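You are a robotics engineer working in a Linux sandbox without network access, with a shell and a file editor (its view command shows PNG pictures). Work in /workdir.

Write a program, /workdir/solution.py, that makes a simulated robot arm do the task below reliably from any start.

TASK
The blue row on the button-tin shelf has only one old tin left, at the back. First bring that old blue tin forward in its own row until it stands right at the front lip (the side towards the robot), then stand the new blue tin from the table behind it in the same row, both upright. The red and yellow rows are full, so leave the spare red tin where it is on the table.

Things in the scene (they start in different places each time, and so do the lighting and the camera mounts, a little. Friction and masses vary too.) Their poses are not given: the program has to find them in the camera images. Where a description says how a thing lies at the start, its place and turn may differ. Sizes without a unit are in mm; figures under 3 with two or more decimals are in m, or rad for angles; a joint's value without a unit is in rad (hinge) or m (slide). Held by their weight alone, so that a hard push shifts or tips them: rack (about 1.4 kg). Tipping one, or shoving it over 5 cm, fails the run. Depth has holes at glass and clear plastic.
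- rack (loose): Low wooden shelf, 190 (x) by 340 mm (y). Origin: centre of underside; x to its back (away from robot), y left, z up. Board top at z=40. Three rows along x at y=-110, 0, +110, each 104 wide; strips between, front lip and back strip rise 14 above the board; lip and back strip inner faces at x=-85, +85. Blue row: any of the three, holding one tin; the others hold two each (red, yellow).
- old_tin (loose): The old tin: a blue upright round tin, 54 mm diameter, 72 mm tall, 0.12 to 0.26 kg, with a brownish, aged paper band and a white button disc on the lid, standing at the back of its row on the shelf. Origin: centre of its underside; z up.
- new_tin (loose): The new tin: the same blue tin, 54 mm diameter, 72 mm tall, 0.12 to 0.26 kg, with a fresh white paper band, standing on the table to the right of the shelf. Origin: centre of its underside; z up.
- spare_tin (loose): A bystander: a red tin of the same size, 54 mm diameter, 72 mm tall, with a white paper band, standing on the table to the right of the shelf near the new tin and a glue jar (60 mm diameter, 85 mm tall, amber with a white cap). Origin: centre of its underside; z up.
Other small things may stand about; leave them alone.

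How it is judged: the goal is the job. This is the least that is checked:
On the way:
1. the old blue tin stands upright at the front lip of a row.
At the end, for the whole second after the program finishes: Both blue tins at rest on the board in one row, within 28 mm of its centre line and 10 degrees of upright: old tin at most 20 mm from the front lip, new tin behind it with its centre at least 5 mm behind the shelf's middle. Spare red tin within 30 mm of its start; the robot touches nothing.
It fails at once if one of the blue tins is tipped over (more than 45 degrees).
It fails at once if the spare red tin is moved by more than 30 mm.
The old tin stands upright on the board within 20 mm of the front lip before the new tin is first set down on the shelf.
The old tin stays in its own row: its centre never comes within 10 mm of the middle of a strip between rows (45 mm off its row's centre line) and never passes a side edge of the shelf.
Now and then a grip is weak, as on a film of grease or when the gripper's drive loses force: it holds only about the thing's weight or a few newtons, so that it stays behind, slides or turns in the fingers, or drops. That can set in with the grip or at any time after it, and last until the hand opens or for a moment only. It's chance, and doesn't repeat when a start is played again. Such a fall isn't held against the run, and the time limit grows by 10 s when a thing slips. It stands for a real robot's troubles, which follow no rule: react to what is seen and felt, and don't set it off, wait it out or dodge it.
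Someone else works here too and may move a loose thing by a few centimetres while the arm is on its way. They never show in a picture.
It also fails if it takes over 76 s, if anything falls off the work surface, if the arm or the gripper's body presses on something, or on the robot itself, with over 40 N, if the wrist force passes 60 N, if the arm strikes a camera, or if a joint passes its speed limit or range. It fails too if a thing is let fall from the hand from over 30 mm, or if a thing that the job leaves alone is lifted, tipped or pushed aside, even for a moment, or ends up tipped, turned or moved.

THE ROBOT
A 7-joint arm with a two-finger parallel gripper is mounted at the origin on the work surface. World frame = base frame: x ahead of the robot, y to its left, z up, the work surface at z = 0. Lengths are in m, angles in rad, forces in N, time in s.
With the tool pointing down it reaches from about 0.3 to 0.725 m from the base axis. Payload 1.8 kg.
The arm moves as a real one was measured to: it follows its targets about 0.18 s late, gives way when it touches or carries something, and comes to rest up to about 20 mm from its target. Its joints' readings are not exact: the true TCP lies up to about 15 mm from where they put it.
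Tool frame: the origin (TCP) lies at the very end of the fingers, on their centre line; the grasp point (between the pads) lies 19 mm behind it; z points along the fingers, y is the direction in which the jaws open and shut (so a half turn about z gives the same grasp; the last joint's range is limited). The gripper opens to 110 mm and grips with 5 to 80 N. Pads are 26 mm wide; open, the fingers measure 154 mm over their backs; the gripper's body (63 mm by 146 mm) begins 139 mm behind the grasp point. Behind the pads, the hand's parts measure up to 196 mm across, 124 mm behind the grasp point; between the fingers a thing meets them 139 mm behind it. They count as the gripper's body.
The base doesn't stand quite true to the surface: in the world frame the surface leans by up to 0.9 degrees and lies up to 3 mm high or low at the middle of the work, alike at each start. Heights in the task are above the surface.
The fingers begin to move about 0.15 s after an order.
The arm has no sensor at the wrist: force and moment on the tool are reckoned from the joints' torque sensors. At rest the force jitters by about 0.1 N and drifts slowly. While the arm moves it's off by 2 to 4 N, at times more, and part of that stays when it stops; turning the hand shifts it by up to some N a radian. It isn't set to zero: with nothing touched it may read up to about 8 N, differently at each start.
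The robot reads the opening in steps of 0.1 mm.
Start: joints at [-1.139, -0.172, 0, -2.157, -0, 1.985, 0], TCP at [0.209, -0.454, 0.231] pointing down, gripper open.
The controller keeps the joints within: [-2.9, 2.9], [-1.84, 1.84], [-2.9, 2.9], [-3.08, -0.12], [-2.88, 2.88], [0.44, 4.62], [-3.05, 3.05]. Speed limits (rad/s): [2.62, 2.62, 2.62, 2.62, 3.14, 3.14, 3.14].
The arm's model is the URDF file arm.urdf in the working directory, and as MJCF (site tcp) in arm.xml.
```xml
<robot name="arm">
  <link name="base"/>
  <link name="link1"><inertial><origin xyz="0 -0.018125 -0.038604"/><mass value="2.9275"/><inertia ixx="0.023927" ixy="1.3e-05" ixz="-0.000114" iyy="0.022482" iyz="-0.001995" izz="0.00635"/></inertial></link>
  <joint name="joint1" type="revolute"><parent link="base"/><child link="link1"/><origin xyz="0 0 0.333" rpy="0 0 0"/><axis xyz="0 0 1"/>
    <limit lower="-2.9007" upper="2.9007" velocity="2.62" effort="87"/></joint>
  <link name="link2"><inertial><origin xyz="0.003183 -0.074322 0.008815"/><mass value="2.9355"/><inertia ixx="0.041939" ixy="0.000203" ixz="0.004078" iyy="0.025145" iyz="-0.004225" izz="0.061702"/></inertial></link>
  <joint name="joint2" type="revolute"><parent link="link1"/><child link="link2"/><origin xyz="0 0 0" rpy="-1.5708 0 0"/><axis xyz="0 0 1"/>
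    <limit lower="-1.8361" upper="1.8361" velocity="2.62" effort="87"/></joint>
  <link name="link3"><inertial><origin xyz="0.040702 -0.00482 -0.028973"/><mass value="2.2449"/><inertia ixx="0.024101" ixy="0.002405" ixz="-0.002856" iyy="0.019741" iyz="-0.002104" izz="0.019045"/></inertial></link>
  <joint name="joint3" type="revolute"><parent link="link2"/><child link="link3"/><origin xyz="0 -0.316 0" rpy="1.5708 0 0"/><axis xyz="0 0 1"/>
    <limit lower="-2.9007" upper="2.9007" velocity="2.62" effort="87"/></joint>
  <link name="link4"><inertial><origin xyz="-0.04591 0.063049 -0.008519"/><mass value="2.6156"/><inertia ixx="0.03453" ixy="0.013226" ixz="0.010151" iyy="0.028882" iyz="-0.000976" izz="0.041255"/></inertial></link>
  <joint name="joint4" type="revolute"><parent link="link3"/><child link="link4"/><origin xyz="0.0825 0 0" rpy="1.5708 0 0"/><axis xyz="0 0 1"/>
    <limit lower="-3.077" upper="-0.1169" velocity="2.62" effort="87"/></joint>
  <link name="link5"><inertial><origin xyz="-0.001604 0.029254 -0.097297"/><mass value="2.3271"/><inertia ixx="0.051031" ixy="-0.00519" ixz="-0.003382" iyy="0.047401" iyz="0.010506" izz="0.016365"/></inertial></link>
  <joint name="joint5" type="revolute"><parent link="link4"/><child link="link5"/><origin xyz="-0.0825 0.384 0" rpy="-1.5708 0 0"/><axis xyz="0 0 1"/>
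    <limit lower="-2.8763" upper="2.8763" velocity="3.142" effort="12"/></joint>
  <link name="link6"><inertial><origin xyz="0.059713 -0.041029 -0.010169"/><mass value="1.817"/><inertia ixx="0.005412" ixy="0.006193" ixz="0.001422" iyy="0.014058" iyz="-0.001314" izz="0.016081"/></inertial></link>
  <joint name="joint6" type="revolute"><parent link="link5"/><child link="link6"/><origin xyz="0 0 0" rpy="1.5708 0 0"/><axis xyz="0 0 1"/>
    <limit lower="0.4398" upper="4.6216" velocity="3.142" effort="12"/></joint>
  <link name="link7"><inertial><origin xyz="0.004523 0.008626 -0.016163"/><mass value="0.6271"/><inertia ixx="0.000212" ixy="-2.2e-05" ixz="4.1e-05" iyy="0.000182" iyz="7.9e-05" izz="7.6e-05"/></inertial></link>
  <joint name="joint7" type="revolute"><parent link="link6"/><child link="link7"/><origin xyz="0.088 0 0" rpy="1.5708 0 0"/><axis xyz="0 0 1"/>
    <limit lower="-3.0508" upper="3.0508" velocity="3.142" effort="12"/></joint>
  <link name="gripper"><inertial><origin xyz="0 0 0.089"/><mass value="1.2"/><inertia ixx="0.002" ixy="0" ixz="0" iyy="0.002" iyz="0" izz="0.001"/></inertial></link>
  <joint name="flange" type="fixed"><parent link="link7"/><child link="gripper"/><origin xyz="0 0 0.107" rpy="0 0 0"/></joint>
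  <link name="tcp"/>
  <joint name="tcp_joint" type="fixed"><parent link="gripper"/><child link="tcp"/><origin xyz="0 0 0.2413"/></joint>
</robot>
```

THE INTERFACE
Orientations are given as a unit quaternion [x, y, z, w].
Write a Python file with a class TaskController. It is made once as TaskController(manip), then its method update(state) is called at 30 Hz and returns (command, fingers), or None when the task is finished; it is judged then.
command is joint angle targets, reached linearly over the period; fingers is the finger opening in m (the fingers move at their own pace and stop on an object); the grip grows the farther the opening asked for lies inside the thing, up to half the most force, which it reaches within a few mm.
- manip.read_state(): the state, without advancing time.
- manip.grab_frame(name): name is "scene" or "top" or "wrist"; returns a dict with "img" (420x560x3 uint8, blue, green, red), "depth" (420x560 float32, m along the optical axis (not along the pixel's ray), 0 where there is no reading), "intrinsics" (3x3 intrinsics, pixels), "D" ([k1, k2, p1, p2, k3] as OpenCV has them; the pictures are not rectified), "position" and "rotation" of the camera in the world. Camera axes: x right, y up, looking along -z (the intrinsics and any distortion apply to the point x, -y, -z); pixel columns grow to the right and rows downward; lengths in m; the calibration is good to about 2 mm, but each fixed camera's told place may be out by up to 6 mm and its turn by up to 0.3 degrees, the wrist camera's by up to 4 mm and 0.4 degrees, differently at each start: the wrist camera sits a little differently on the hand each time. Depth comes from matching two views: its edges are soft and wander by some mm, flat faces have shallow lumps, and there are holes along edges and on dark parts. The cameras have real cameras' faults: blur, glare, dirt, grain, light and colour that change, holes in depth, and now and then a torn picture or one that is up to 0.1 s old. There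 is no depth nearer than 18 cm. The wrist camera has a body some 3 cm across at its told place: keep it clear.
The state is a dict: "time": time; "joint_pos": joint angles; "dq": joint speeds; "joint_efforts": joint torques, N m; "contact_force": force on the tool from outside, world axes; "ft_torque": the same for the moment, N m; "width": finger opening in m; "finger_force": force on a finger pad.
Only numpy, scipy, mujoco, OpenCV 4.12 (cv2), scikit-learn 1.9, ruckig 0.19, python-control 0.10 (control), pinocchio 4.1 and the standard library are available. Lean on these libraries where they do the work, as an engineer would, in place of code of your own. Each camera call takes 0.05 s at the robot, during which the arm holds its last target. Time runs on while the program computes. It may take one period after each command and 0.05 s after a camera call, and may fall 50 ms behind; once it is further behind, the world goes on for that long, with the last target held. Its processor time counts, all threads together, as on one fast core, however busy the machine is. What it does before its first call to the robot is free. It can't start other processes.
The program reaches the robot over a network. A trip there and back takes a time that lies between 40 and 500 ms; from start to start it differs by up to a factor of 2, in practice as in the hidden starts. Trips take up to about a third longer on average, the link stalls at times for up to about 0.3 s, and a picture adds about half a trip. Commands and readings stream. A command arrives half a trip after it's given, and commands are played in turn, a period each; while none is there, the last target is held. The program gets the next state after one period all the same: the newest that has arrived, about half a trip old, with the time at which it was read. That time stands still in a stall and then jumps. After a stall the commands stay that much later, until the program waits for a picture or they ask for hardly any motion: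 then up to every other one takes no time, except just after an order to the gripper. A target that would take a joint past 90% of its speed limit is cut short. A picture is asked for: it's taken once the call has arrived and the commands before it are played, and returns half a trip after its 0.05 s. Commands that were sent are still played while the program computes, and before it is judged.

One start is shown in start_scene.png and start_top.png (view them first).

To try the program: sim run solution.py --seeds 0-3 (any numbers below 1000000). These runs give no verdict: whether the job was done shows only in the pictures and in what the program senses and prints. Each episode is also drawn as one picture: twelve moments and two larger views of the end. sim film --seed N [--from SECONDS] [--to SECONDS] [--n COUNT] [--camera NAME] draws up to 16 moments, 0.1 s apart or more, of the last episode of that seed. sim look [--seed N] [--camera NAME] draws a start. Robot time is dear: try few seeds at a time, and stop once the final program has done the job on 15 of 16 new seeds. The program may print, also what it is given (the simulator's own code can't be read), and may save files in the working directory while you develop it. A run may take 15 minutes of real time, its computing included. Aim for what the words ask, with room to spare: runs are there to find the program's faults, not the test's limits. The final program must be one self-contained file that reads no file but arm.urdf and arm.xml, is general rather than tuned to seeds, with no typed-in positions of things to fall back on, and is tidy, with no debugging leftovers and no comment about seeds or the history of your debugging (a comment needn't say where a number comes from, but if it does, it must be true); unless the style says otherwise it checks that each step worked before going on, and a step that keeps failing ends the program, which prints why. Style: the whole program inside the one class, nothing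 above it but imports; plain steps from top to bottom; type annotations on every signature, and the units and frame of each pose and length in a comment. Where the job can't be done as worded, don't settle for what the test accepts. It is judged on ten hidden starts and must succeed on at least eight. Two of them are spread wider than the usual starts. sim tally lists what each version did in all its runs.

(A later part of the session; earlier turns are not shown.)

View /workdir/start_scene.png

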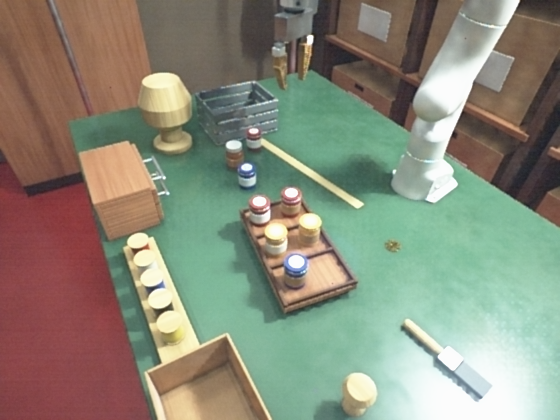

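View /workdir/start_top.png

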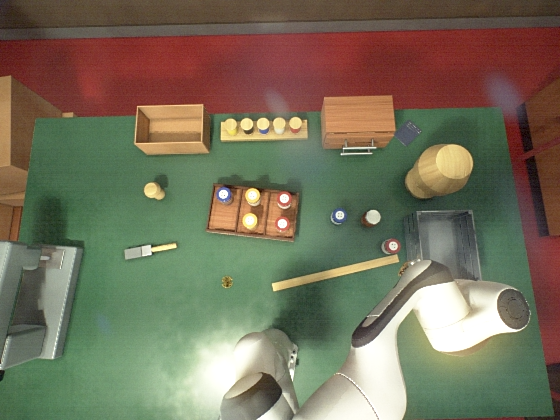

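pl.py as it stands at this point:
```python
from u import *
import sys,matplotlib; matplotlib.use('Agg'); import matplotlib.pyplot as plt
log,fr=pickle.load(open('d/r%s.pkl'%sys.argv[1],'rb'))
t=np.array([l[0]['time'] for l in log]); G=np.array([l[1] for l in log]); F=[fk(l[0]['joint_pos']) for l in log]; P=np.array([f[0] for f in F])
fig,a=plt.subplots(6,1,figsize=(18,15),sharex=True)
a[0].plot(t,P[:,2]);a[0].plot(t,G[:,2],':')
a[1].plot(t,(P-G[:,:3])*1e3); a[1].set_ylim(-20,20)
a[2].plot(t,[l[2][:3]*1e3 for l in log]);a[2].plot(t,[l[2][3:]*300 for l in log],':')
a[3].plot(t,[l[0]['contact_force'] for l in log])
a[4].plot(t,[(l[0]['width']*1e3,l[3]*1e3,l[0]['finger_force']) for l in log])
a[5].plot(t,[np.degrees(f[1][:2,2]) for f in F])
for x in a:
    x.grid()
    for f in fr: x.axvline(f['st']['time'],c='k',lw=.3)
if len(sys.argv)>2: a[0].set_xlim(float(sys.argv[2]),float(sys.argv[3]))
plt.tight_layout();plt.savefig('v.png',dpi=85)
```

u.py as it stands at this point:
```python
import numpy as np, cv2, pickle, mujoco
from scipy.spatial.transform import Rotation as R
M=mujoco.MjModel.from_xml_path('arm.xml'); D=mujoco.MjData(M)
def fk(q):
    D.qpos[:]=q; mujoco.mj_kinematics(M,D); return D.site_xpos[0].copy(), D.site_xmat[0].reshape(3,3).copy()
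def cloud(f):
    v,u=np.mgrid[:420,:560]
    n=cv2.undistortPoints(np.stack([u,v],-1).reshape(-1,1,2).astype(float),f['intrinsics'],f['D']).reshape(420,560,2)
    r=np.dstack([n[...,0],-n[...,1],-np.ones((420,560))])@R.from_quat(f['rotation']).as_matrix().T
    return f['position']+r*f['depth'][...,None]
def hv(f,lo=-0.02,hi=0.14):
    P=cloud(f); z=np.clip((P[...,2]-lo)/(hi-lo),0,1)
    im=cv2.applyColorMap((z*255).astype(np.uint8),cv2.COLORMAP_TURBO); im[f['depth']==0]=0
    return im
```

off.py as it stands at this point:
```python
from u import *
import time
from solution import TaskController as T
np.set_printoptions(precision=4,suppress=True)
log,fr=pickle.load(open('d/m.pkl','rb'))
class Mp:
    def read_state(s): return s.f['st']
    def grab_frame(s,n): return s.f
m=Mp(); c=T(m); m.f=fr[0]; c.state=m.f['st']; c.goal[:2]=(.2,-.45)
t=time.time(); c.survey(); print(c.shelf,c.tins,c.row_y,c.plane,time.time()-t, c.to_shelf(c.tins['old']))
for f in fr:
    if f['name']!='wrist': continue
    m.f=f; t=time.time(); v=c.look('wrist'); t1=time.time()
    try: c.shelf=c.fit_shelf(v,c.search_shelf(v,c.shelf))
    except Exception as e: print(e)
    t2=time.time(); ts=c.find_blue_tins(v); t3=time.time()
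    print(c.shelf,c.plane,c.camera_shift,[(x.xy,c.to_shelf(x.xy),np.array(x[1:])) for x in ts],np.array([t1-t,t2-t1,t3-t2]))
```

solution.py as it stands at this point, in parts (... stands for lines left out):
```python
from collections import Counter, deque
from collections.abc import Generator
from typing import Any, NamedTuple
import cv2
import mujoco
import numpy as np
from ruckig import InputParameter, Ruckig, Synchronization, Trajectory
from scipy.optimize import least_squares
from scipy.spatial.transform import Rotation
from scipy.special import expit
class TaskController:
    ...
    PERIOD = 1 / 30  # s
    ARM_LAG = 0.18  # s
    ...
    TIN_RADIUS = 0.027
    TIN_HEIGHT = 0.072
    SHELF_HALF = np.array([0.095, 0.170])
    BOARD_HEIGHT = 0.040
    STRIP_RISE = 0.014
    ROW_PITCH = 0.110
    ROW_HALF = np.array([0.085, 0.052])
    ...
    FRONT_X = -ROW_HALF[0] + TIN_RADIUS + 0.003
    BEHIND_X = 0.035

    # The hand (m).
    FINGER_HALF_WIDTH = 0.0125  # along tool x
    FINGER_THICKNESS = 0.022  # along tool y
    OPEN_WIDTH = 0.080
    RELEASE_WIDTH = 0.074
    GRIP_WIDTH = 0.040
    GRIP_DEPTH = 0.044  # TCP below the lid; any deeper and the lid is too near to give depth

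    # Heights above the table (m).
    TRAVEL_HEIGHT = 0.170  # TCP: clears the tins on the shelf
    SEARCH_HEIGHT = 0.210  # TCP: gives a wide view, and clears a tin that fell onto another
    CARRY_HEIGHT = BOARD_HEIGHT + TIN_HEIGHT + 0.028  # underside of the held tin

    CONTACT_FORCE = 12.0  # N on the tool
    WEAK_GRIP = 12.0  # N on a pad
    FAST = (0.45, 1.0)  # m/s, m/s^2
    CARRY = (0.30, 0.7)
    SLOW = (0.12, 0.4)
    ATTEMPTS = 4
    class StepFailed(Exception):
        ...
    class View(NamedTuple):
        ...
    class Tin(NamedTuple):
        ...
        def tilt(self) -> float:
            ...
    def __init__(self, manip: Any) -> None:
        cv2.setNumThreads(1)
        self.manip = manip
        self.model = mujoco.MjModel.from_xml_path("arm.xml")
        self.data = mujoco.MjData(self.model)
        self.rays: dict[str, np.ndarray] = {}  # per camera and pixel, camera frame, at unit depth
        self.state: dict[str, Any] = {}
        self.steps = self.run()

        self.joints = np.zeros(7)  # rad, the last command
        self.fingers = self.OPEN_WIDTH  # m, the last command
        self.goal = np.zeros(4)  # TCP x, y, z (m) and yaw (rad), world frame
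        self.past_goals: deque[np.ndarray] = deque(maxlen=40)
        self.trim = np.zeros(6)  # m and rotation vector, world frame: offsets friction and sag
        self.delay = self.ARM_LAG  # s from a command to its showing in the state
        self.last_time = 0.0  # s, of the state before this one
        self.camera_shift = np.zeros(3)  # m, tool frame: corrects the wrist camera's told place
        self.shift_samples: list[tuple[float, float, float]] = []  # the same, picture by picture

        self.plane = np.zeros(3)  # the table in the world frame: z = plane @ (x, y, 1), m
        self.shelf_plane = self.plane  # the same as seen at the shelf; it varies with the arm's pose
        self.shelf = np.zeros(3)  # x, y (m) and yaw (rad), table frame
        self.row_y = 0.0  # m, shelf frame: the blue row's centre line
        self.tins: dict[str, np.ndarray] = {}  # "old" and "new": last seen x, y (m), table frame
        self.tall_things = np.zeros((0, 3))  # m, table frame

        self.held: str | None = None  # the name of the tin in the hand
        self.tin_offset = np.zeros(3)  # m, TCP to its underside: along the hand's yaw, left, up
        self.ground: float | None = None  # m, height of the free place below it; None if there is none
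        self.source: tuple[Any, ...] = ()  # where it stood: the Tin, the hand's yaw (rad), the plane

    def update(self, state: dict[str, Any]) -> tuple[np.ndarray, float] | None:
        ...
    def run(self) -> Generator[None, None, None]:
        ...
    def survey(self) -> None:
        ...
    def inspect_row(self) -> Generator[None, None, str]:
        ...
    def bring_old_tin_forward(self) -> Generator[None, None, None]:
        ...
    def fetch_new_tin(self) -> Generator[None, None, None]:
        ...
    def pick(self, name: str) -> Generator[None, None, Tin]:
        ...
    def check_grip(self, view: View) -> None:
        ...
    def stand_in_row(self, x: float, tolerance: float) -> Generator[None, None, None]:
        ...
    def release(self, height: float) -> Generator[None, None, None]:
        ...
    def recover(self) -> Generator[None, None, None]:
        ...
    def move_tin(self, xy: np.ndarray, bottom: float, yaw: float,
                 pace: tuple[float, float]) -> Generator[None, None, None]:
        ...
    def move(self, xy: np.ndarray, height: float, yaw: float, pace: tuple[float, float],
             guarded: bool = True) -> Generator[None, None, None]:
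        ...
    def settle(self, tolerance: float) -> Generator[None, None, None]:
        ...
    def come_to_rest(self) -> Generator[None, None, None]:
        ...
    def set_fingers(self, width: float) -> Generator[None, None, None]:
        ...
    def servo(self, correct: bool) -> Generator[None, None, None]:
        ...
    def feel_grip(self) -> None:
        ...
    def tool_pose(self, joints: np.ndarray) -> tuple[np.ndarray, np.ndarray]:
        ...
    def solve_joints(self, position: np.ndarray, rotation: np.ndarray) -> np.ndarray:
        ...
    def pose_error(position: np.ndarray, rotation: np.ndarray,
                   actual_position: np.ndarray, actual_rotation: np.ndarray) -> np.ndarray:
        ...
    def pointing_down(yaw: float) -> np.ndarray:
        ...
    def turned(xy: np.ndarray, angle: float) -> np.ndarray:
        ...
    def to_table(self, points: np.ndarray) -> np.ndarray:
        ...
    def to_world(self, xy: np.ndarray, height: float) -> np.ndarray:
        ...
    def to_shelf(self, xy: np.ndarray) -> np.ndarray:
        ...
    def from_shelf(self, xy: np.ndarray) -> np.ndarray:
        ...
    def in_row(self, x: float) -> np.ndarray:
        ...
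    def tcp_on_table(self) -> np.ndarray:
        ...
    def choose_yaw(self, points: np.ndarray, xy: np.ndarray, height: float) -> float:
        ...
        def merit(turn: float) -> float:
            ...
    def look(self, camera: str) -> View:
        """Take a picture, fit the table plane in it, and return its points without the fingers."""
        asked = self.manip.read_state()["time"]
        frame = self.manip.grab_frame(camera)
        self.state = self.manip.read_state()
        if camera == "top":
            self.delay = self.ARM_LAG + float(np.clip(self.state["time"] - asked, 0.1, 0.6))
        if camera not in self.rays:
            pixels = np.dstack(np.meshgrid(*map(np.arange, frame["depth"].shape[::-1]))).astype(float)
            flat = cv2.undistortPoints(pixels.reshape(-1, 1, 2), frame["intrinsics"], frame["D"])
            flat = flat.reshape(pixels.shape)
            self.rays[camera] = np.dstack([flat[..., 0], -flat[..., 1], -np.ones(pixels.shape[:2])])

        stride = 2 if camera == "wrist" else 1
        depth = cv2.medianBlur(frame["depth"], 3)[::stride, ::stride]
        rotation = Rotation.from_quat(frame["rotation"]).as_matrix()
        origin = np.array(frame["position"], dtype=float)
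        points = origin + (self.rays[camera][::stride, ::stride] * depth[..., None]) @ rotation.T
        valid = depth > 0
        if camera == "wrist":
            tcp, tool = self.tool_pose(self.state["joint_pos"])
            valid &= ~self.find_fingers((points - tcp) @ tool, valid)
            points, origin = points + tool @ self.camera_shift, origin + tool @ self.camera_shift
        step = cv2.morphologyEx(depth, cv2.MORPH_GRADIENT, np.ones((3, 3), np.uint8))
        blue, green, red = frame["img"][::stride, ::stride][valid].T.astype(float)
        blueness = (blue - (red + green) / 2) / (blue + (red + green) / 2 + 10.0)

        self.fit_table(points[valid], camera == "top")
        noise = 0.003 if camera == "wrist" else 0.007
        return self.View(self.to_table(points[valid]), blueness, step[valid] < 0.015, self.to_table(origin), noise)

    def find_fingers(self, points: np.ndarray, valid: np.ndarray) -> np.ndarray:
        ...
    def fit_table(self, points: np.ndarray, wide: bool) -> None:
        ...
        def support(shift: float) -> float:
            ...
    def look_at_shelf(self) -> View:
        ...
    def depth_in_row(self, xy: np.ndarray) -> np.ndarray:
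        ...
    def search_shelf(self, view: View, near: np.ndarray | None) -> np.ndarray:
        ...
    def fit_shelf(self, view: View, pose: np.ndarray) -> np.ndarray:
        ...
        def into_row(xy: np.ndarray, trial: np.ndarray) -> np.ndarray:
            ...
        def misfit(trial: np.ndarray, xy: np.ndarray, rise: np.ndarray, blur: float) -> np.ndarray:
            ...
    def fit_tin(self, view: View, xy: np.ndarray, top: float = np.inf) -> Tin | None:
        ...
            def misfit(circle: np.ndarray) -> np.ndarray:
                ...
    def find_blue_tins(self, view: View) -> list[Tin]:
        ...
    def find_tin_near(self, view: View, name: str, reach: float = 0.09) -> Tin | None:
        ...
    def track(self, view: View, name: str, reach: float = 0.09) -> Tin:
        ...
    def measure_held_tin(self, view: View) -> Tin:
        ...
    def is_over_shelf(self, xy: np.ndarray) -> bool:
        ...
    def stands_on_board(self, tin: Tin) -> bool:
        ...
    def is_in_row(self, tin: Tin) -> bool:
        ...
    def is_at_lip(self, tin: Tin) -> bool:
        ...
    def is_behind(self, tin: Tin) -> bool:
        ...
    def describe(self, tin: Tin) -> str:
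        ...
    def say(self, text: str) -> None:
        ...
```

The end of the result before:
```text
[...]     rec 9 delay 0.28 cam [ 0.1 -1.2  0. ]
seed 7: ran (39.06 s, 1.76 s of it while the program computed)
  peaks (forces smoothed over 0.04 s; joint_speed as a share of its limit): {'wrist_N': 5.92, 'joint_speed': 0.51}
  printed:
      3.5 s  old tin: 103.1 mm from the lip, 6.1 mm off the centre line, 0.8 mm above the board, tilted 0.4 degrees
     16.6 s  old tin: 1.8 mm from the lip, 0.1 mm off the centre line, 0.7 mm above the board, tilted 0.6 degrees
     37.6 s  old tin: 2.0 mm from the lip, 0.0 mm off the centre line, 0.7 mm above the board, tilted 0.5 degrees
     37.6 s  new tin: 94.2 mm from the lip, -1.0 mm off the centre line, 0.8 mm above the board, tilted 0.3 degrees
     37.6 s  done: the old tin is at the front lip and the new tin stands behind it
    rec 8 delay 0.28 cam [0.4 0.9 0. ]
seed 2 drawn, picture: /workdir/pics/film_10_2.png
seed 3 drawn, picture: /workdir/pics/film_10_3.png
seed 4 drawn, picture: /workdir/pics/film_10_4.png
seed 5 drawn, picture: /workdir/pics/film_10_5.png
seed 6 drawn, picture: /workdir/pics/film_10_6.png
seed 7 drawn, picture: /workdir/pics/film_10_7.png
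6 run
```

```bash
cd /workdir; python pl.py 6 18 52; sim tally
```

View /workdir/v.png

View /workdir/pics/film_10_2.png

```text
version 1, probe.py: 1 runs, on seeds 0; peak wrist force 0 N, highest fall 0 mm, largest shift of a thing to be left alone 0 mm
version 2, probe.py: 1 runs, on seeds 0; peak wrist force 2 N, highest fall 0 mm, largest shift of a thing to be left alone 0 mm
version 3, dbg.py: 2 runs, on seeds 0-1; peak wrist force 4 N, highest fall 0 mm, largest shift of a thing to be left alone 0 mm
version 4, dbg.py: 6 runs, on seeds 2-7; peak wrist force 7 N, highest fall 0 mm, largest shift of a thing to be left alone 0 mm
The program as it stands hasn't run.
```

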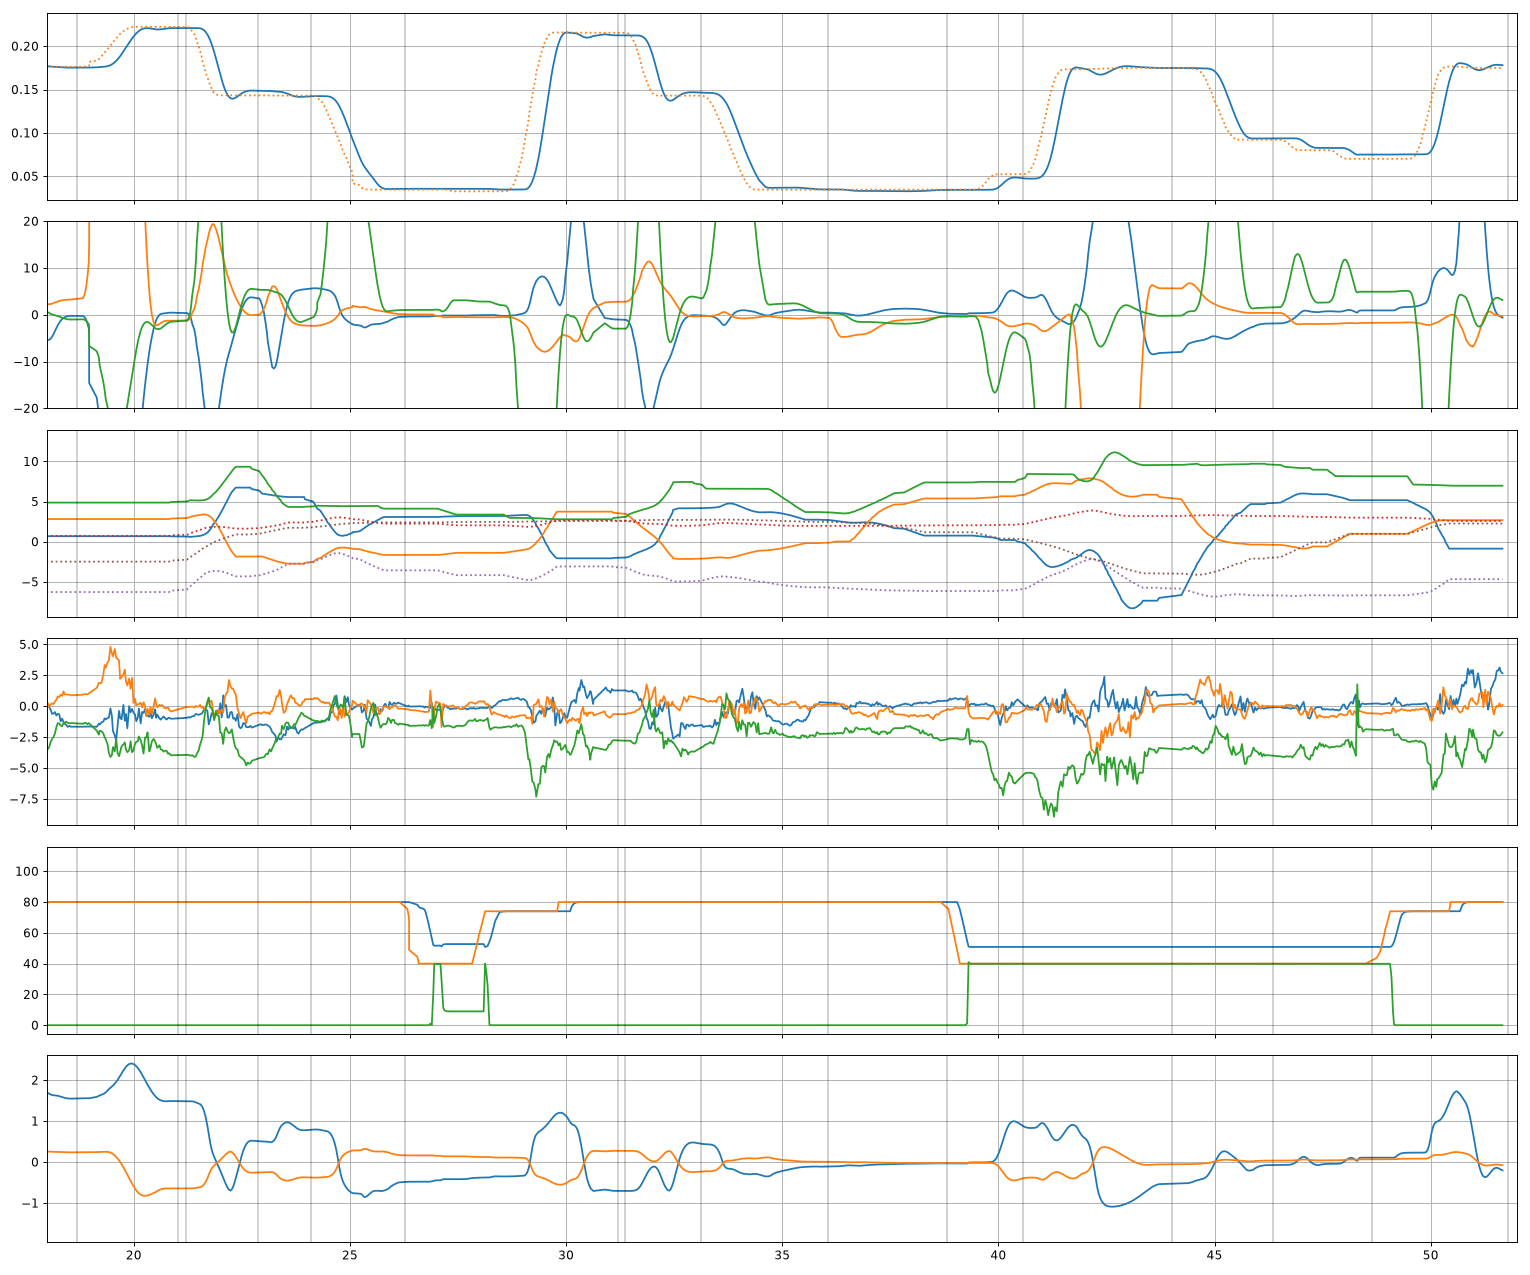

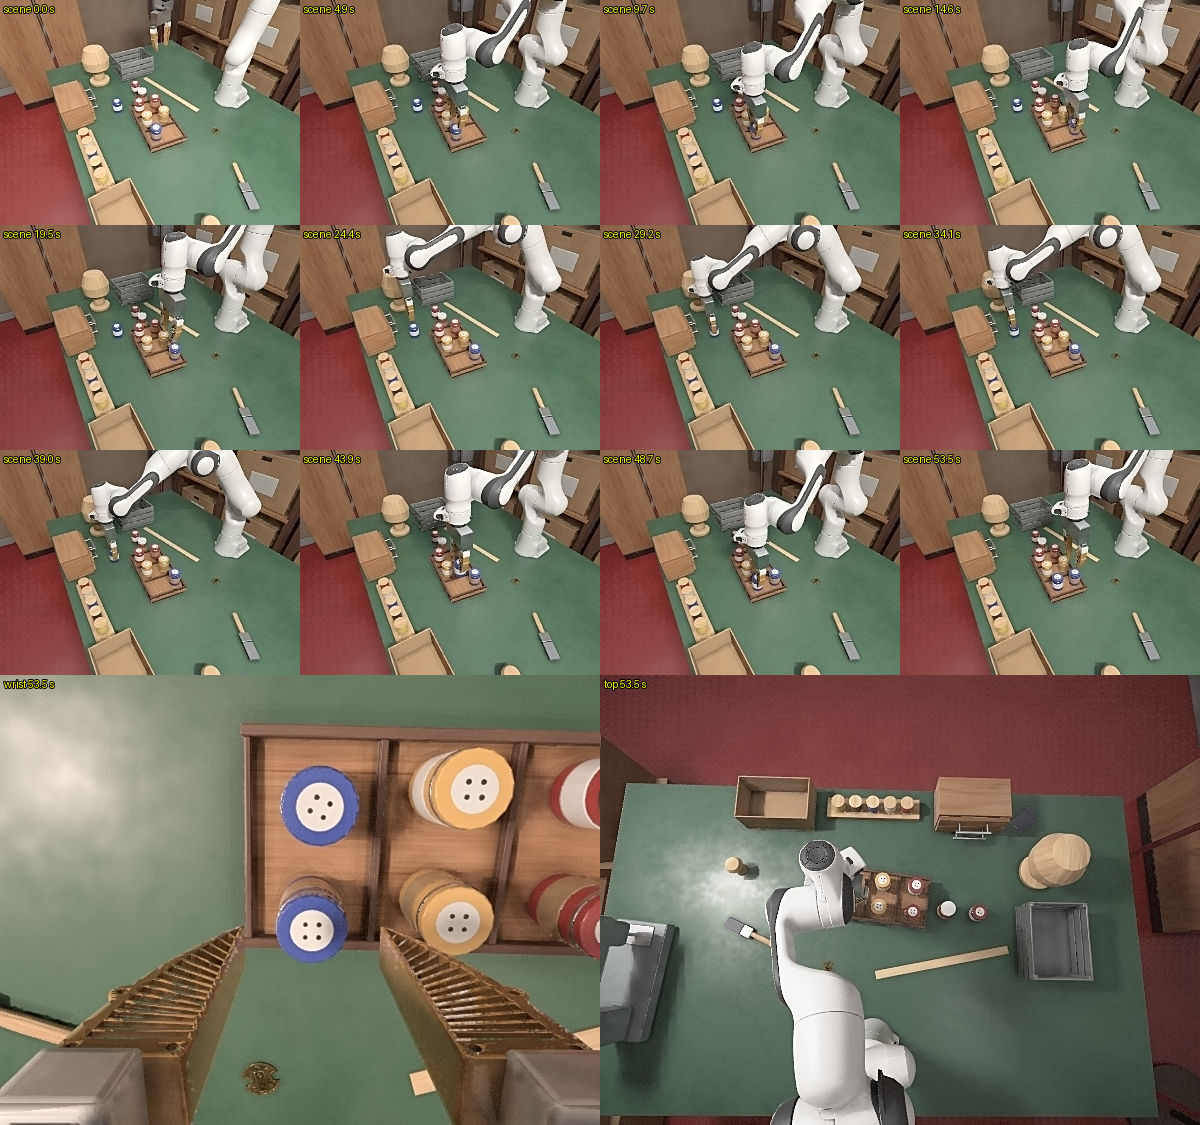

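```bash
cd /workdir; python - <<'E'
s=open('solution.py').read()
def rep(a,b):
    global s
    assert s.count(a)==1,(s.count(a),a)
    s=s.replace(a,b)
rep('''        if camera == "top":
            self.delay = self.ARM_LAG + float(np.clip(self.state["time"] - asked, 0.1, 0.6))
''','''        self.call_times.append(self.state["time"] - asked)
        self.delay = self.ARM_LAG + float(np.clip(np.percentile(self.call_times, 25), 0.1, 0.6))
''')
rep('''        self.last_time = 0.0''','''        self.call_times: list[float] = []  # s that each camera call took, a measure of the link
        self.last_time = 0.0''')
rep("# TCP below the lid; any deeper and the lid is too near to give depth","# TCP below the lid, which stays just far enough from the camera to give depth")
open('solution.py','w').write(s)
E
cat > off.py <<'E'
from u import *
import glob
from solution import TaskController as T
np.set_printoptions(precision=3,suppress=True,linewidth=200)
class Mp:
    def read_state(s): return s.f['st']
    def grab_frame(s,n): return s.f
for fn in sorted(glob.glob('d/r*.pkl')):
    log,fr=pickle.load(open(fn,'rb'))
    m=Mp(); c=T(m); m.f=fr[0]; c.state=m.f['st']; c.goal[:2]=(.2,-.45); c.survey()
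    v=c.look('top'); 
    print(fn,c.shelf,c.tins['new'],'blue',np.array([t.blueness for t in c.find_blue_tins(v)]),'tall dist %.3f'%np.sort(np.linalg.norm(c.tall_things[:,:2]-c.tins['new'],axis=1))[5], 'camz',fk(fr[1]['st']['joint_pos'])[1].T@(fr[1]['position']-fk(fr[1]['st']['joint_pos'])[0]))
    out=[]
    for f in fr[1:]:
        m.f=f; v=c.look('wrist'); ts=c.find_blue_tins(v); p=c.tcp_on_table()
        out.append('%s%.0f:'%('H' if f['st']['width']<.06 else '',p[2]*1e3)+'/'.join('%.2f'%t.blueness for t in ts))
    print('   ',' '.join(out))
E
python off.py; awk 'length>110{print FILENAME": "FNR": "length}' solution.py
```

```text
d/r2.pkl [0.638 0.07  0.133] [ 0.524 -0.292] blue [0.256 0.284] tall dist 0.247 camz [ 0.081 -0.006 -0.222]
    148:0.18 138:0.18 68:0.17 H77:0.16 H76:0.16 H69:0.16 171:0.18 174:0.23 136:0.23 29:0.25 H35:0.26 H151:0.19 H87:0.19 H69:0.19/0.16 170:0.18/0.27
d/r3.pkl [ 0.49   0.15  -0.146] [ 0.387 -0.322] blue [0.231 0.193] tall dist 0.290 camz [ 0.081 -0.006 -0.222]
    157:0.24 140:0.13 69:0.14 H77:0.21 H74:0.22 H68:0.22 164:0.16 163:0.17 136:0.18 29:0.21 H34:0.22 H152:0.13/0.20 H86:0.19/0.21 H70:0.20 164:0.16/0.23
d/r4.pkl [ 0.651 -0.015 -0.131] [ 0.489 -0.306] blue [0.214 0.237] tall dist 0.249 camz [ 0.081 -0.006 -0.222]
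    157:0.24 157:0.24 137:0.22 68:0.20 H77:0.20 H77:0.20 H69:0.20 174:0.22 217:0.23 217:0.23 137:0.21 29:0.19 H40:0.18 H167:0.14 H87:0.17/0.21 H69:0.21 169:0.21/0.24
d/r5.pkl [0.468 0.146 0.026] [ 0.581 -0.347] blue [0.245 0.26 ] tall dist 0.190 camz [ 0.081 -0.006 -0.222]
    160:0.29 160:0.29 139:0.29 69:0.29 H77:0.29 H74:0.29 H69:0.29 173:0.28 217:0.27 217:0.27 140:0.27 28:0.27 H35:0.28 H169:0.30 H87:0.31/0.28 H68:0.28 169:0.28/0.27
d/r6.pkl [ 0.509 -0.022 -0.122] [ 0.632 -0.252] blue [0.22  0.311] tall dist 0.159 camz [ 0.081 -0.006 -0.222]
    162:0.24 162:0.24 139:0.25 70:0.24 H77:0.24 H77:0.24 H70:0.24 169:0.25 215:0.24 215:0.23 143:0.23 136:0.22 30:0.22 207:0.23 207:0.23 141:0.22 29:0.23 28:0.22 H41:0.22 H168:0.25 H87:0.25/0.25 H68:0.25 172:0.24/0.24
d/r7.pkl [ 0.476  0.234 -0.066] [ 0.405 -0.131] blue [0.342 0.309] tall dist 0.323 camz [ 0.081 -0.006 -0.222]
    159:0.30 159:0.30 139:0.29 69:0.30 H77:0.30 174:0.28/0.30 174:0.26/0.30 138:0.29 68:0.30 H76:0.30 H73:0.31 H68:0.30 168:0.29 211:0.29/0.15 211:0.29/0.16 142:0.28 28:0.32 27:0.32 H36:0.32 H165:0.29 H87:0.31 H67:0.31 168:0.28/0.30
d/r8.pkl [ 0.592  0.14  -0.079] [ 0.391 -0.238] blue [0.238 0.198] tall dist 0.358 camz [ 0.081 -0.006 -0.222]
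    158:0.29 158:0.29 137:0.29 69:0.29 H77:0.29 H77:0.30 H69:0.30 174:0.29 218:0.31 218:0.31 137:0.31 28:0.32 28:0.32 H36:0.32 H164:0.32 H86:0.28 H68:0.28 170:0.28/0.27
d/r9.pkl [ 0.516  0.142 -0.038] [ 0.43  -0.286] blue [0.235 0.262] tall dist 0.298 camz [ 0.081 -0.006 -0.222]
    154:0.23 154:0.23 139:0.19 68:0.19 H76:0.19 H74:0.18 H69:0.18 174:0.20 216:0.21 216:0.21 138:0.19 27:0.18 H37:0.18 H167:0.10 H88:0.10/0.19 H68:0.12/0.19 169:0.19/0.23
solution.py: 549: 115
solution.py: 624: 112
solution.py: 627: 112
solution.py: 661: 113
solution.py: 680: 112
solution.py: 702: 118
solution.py: 757: 115
```

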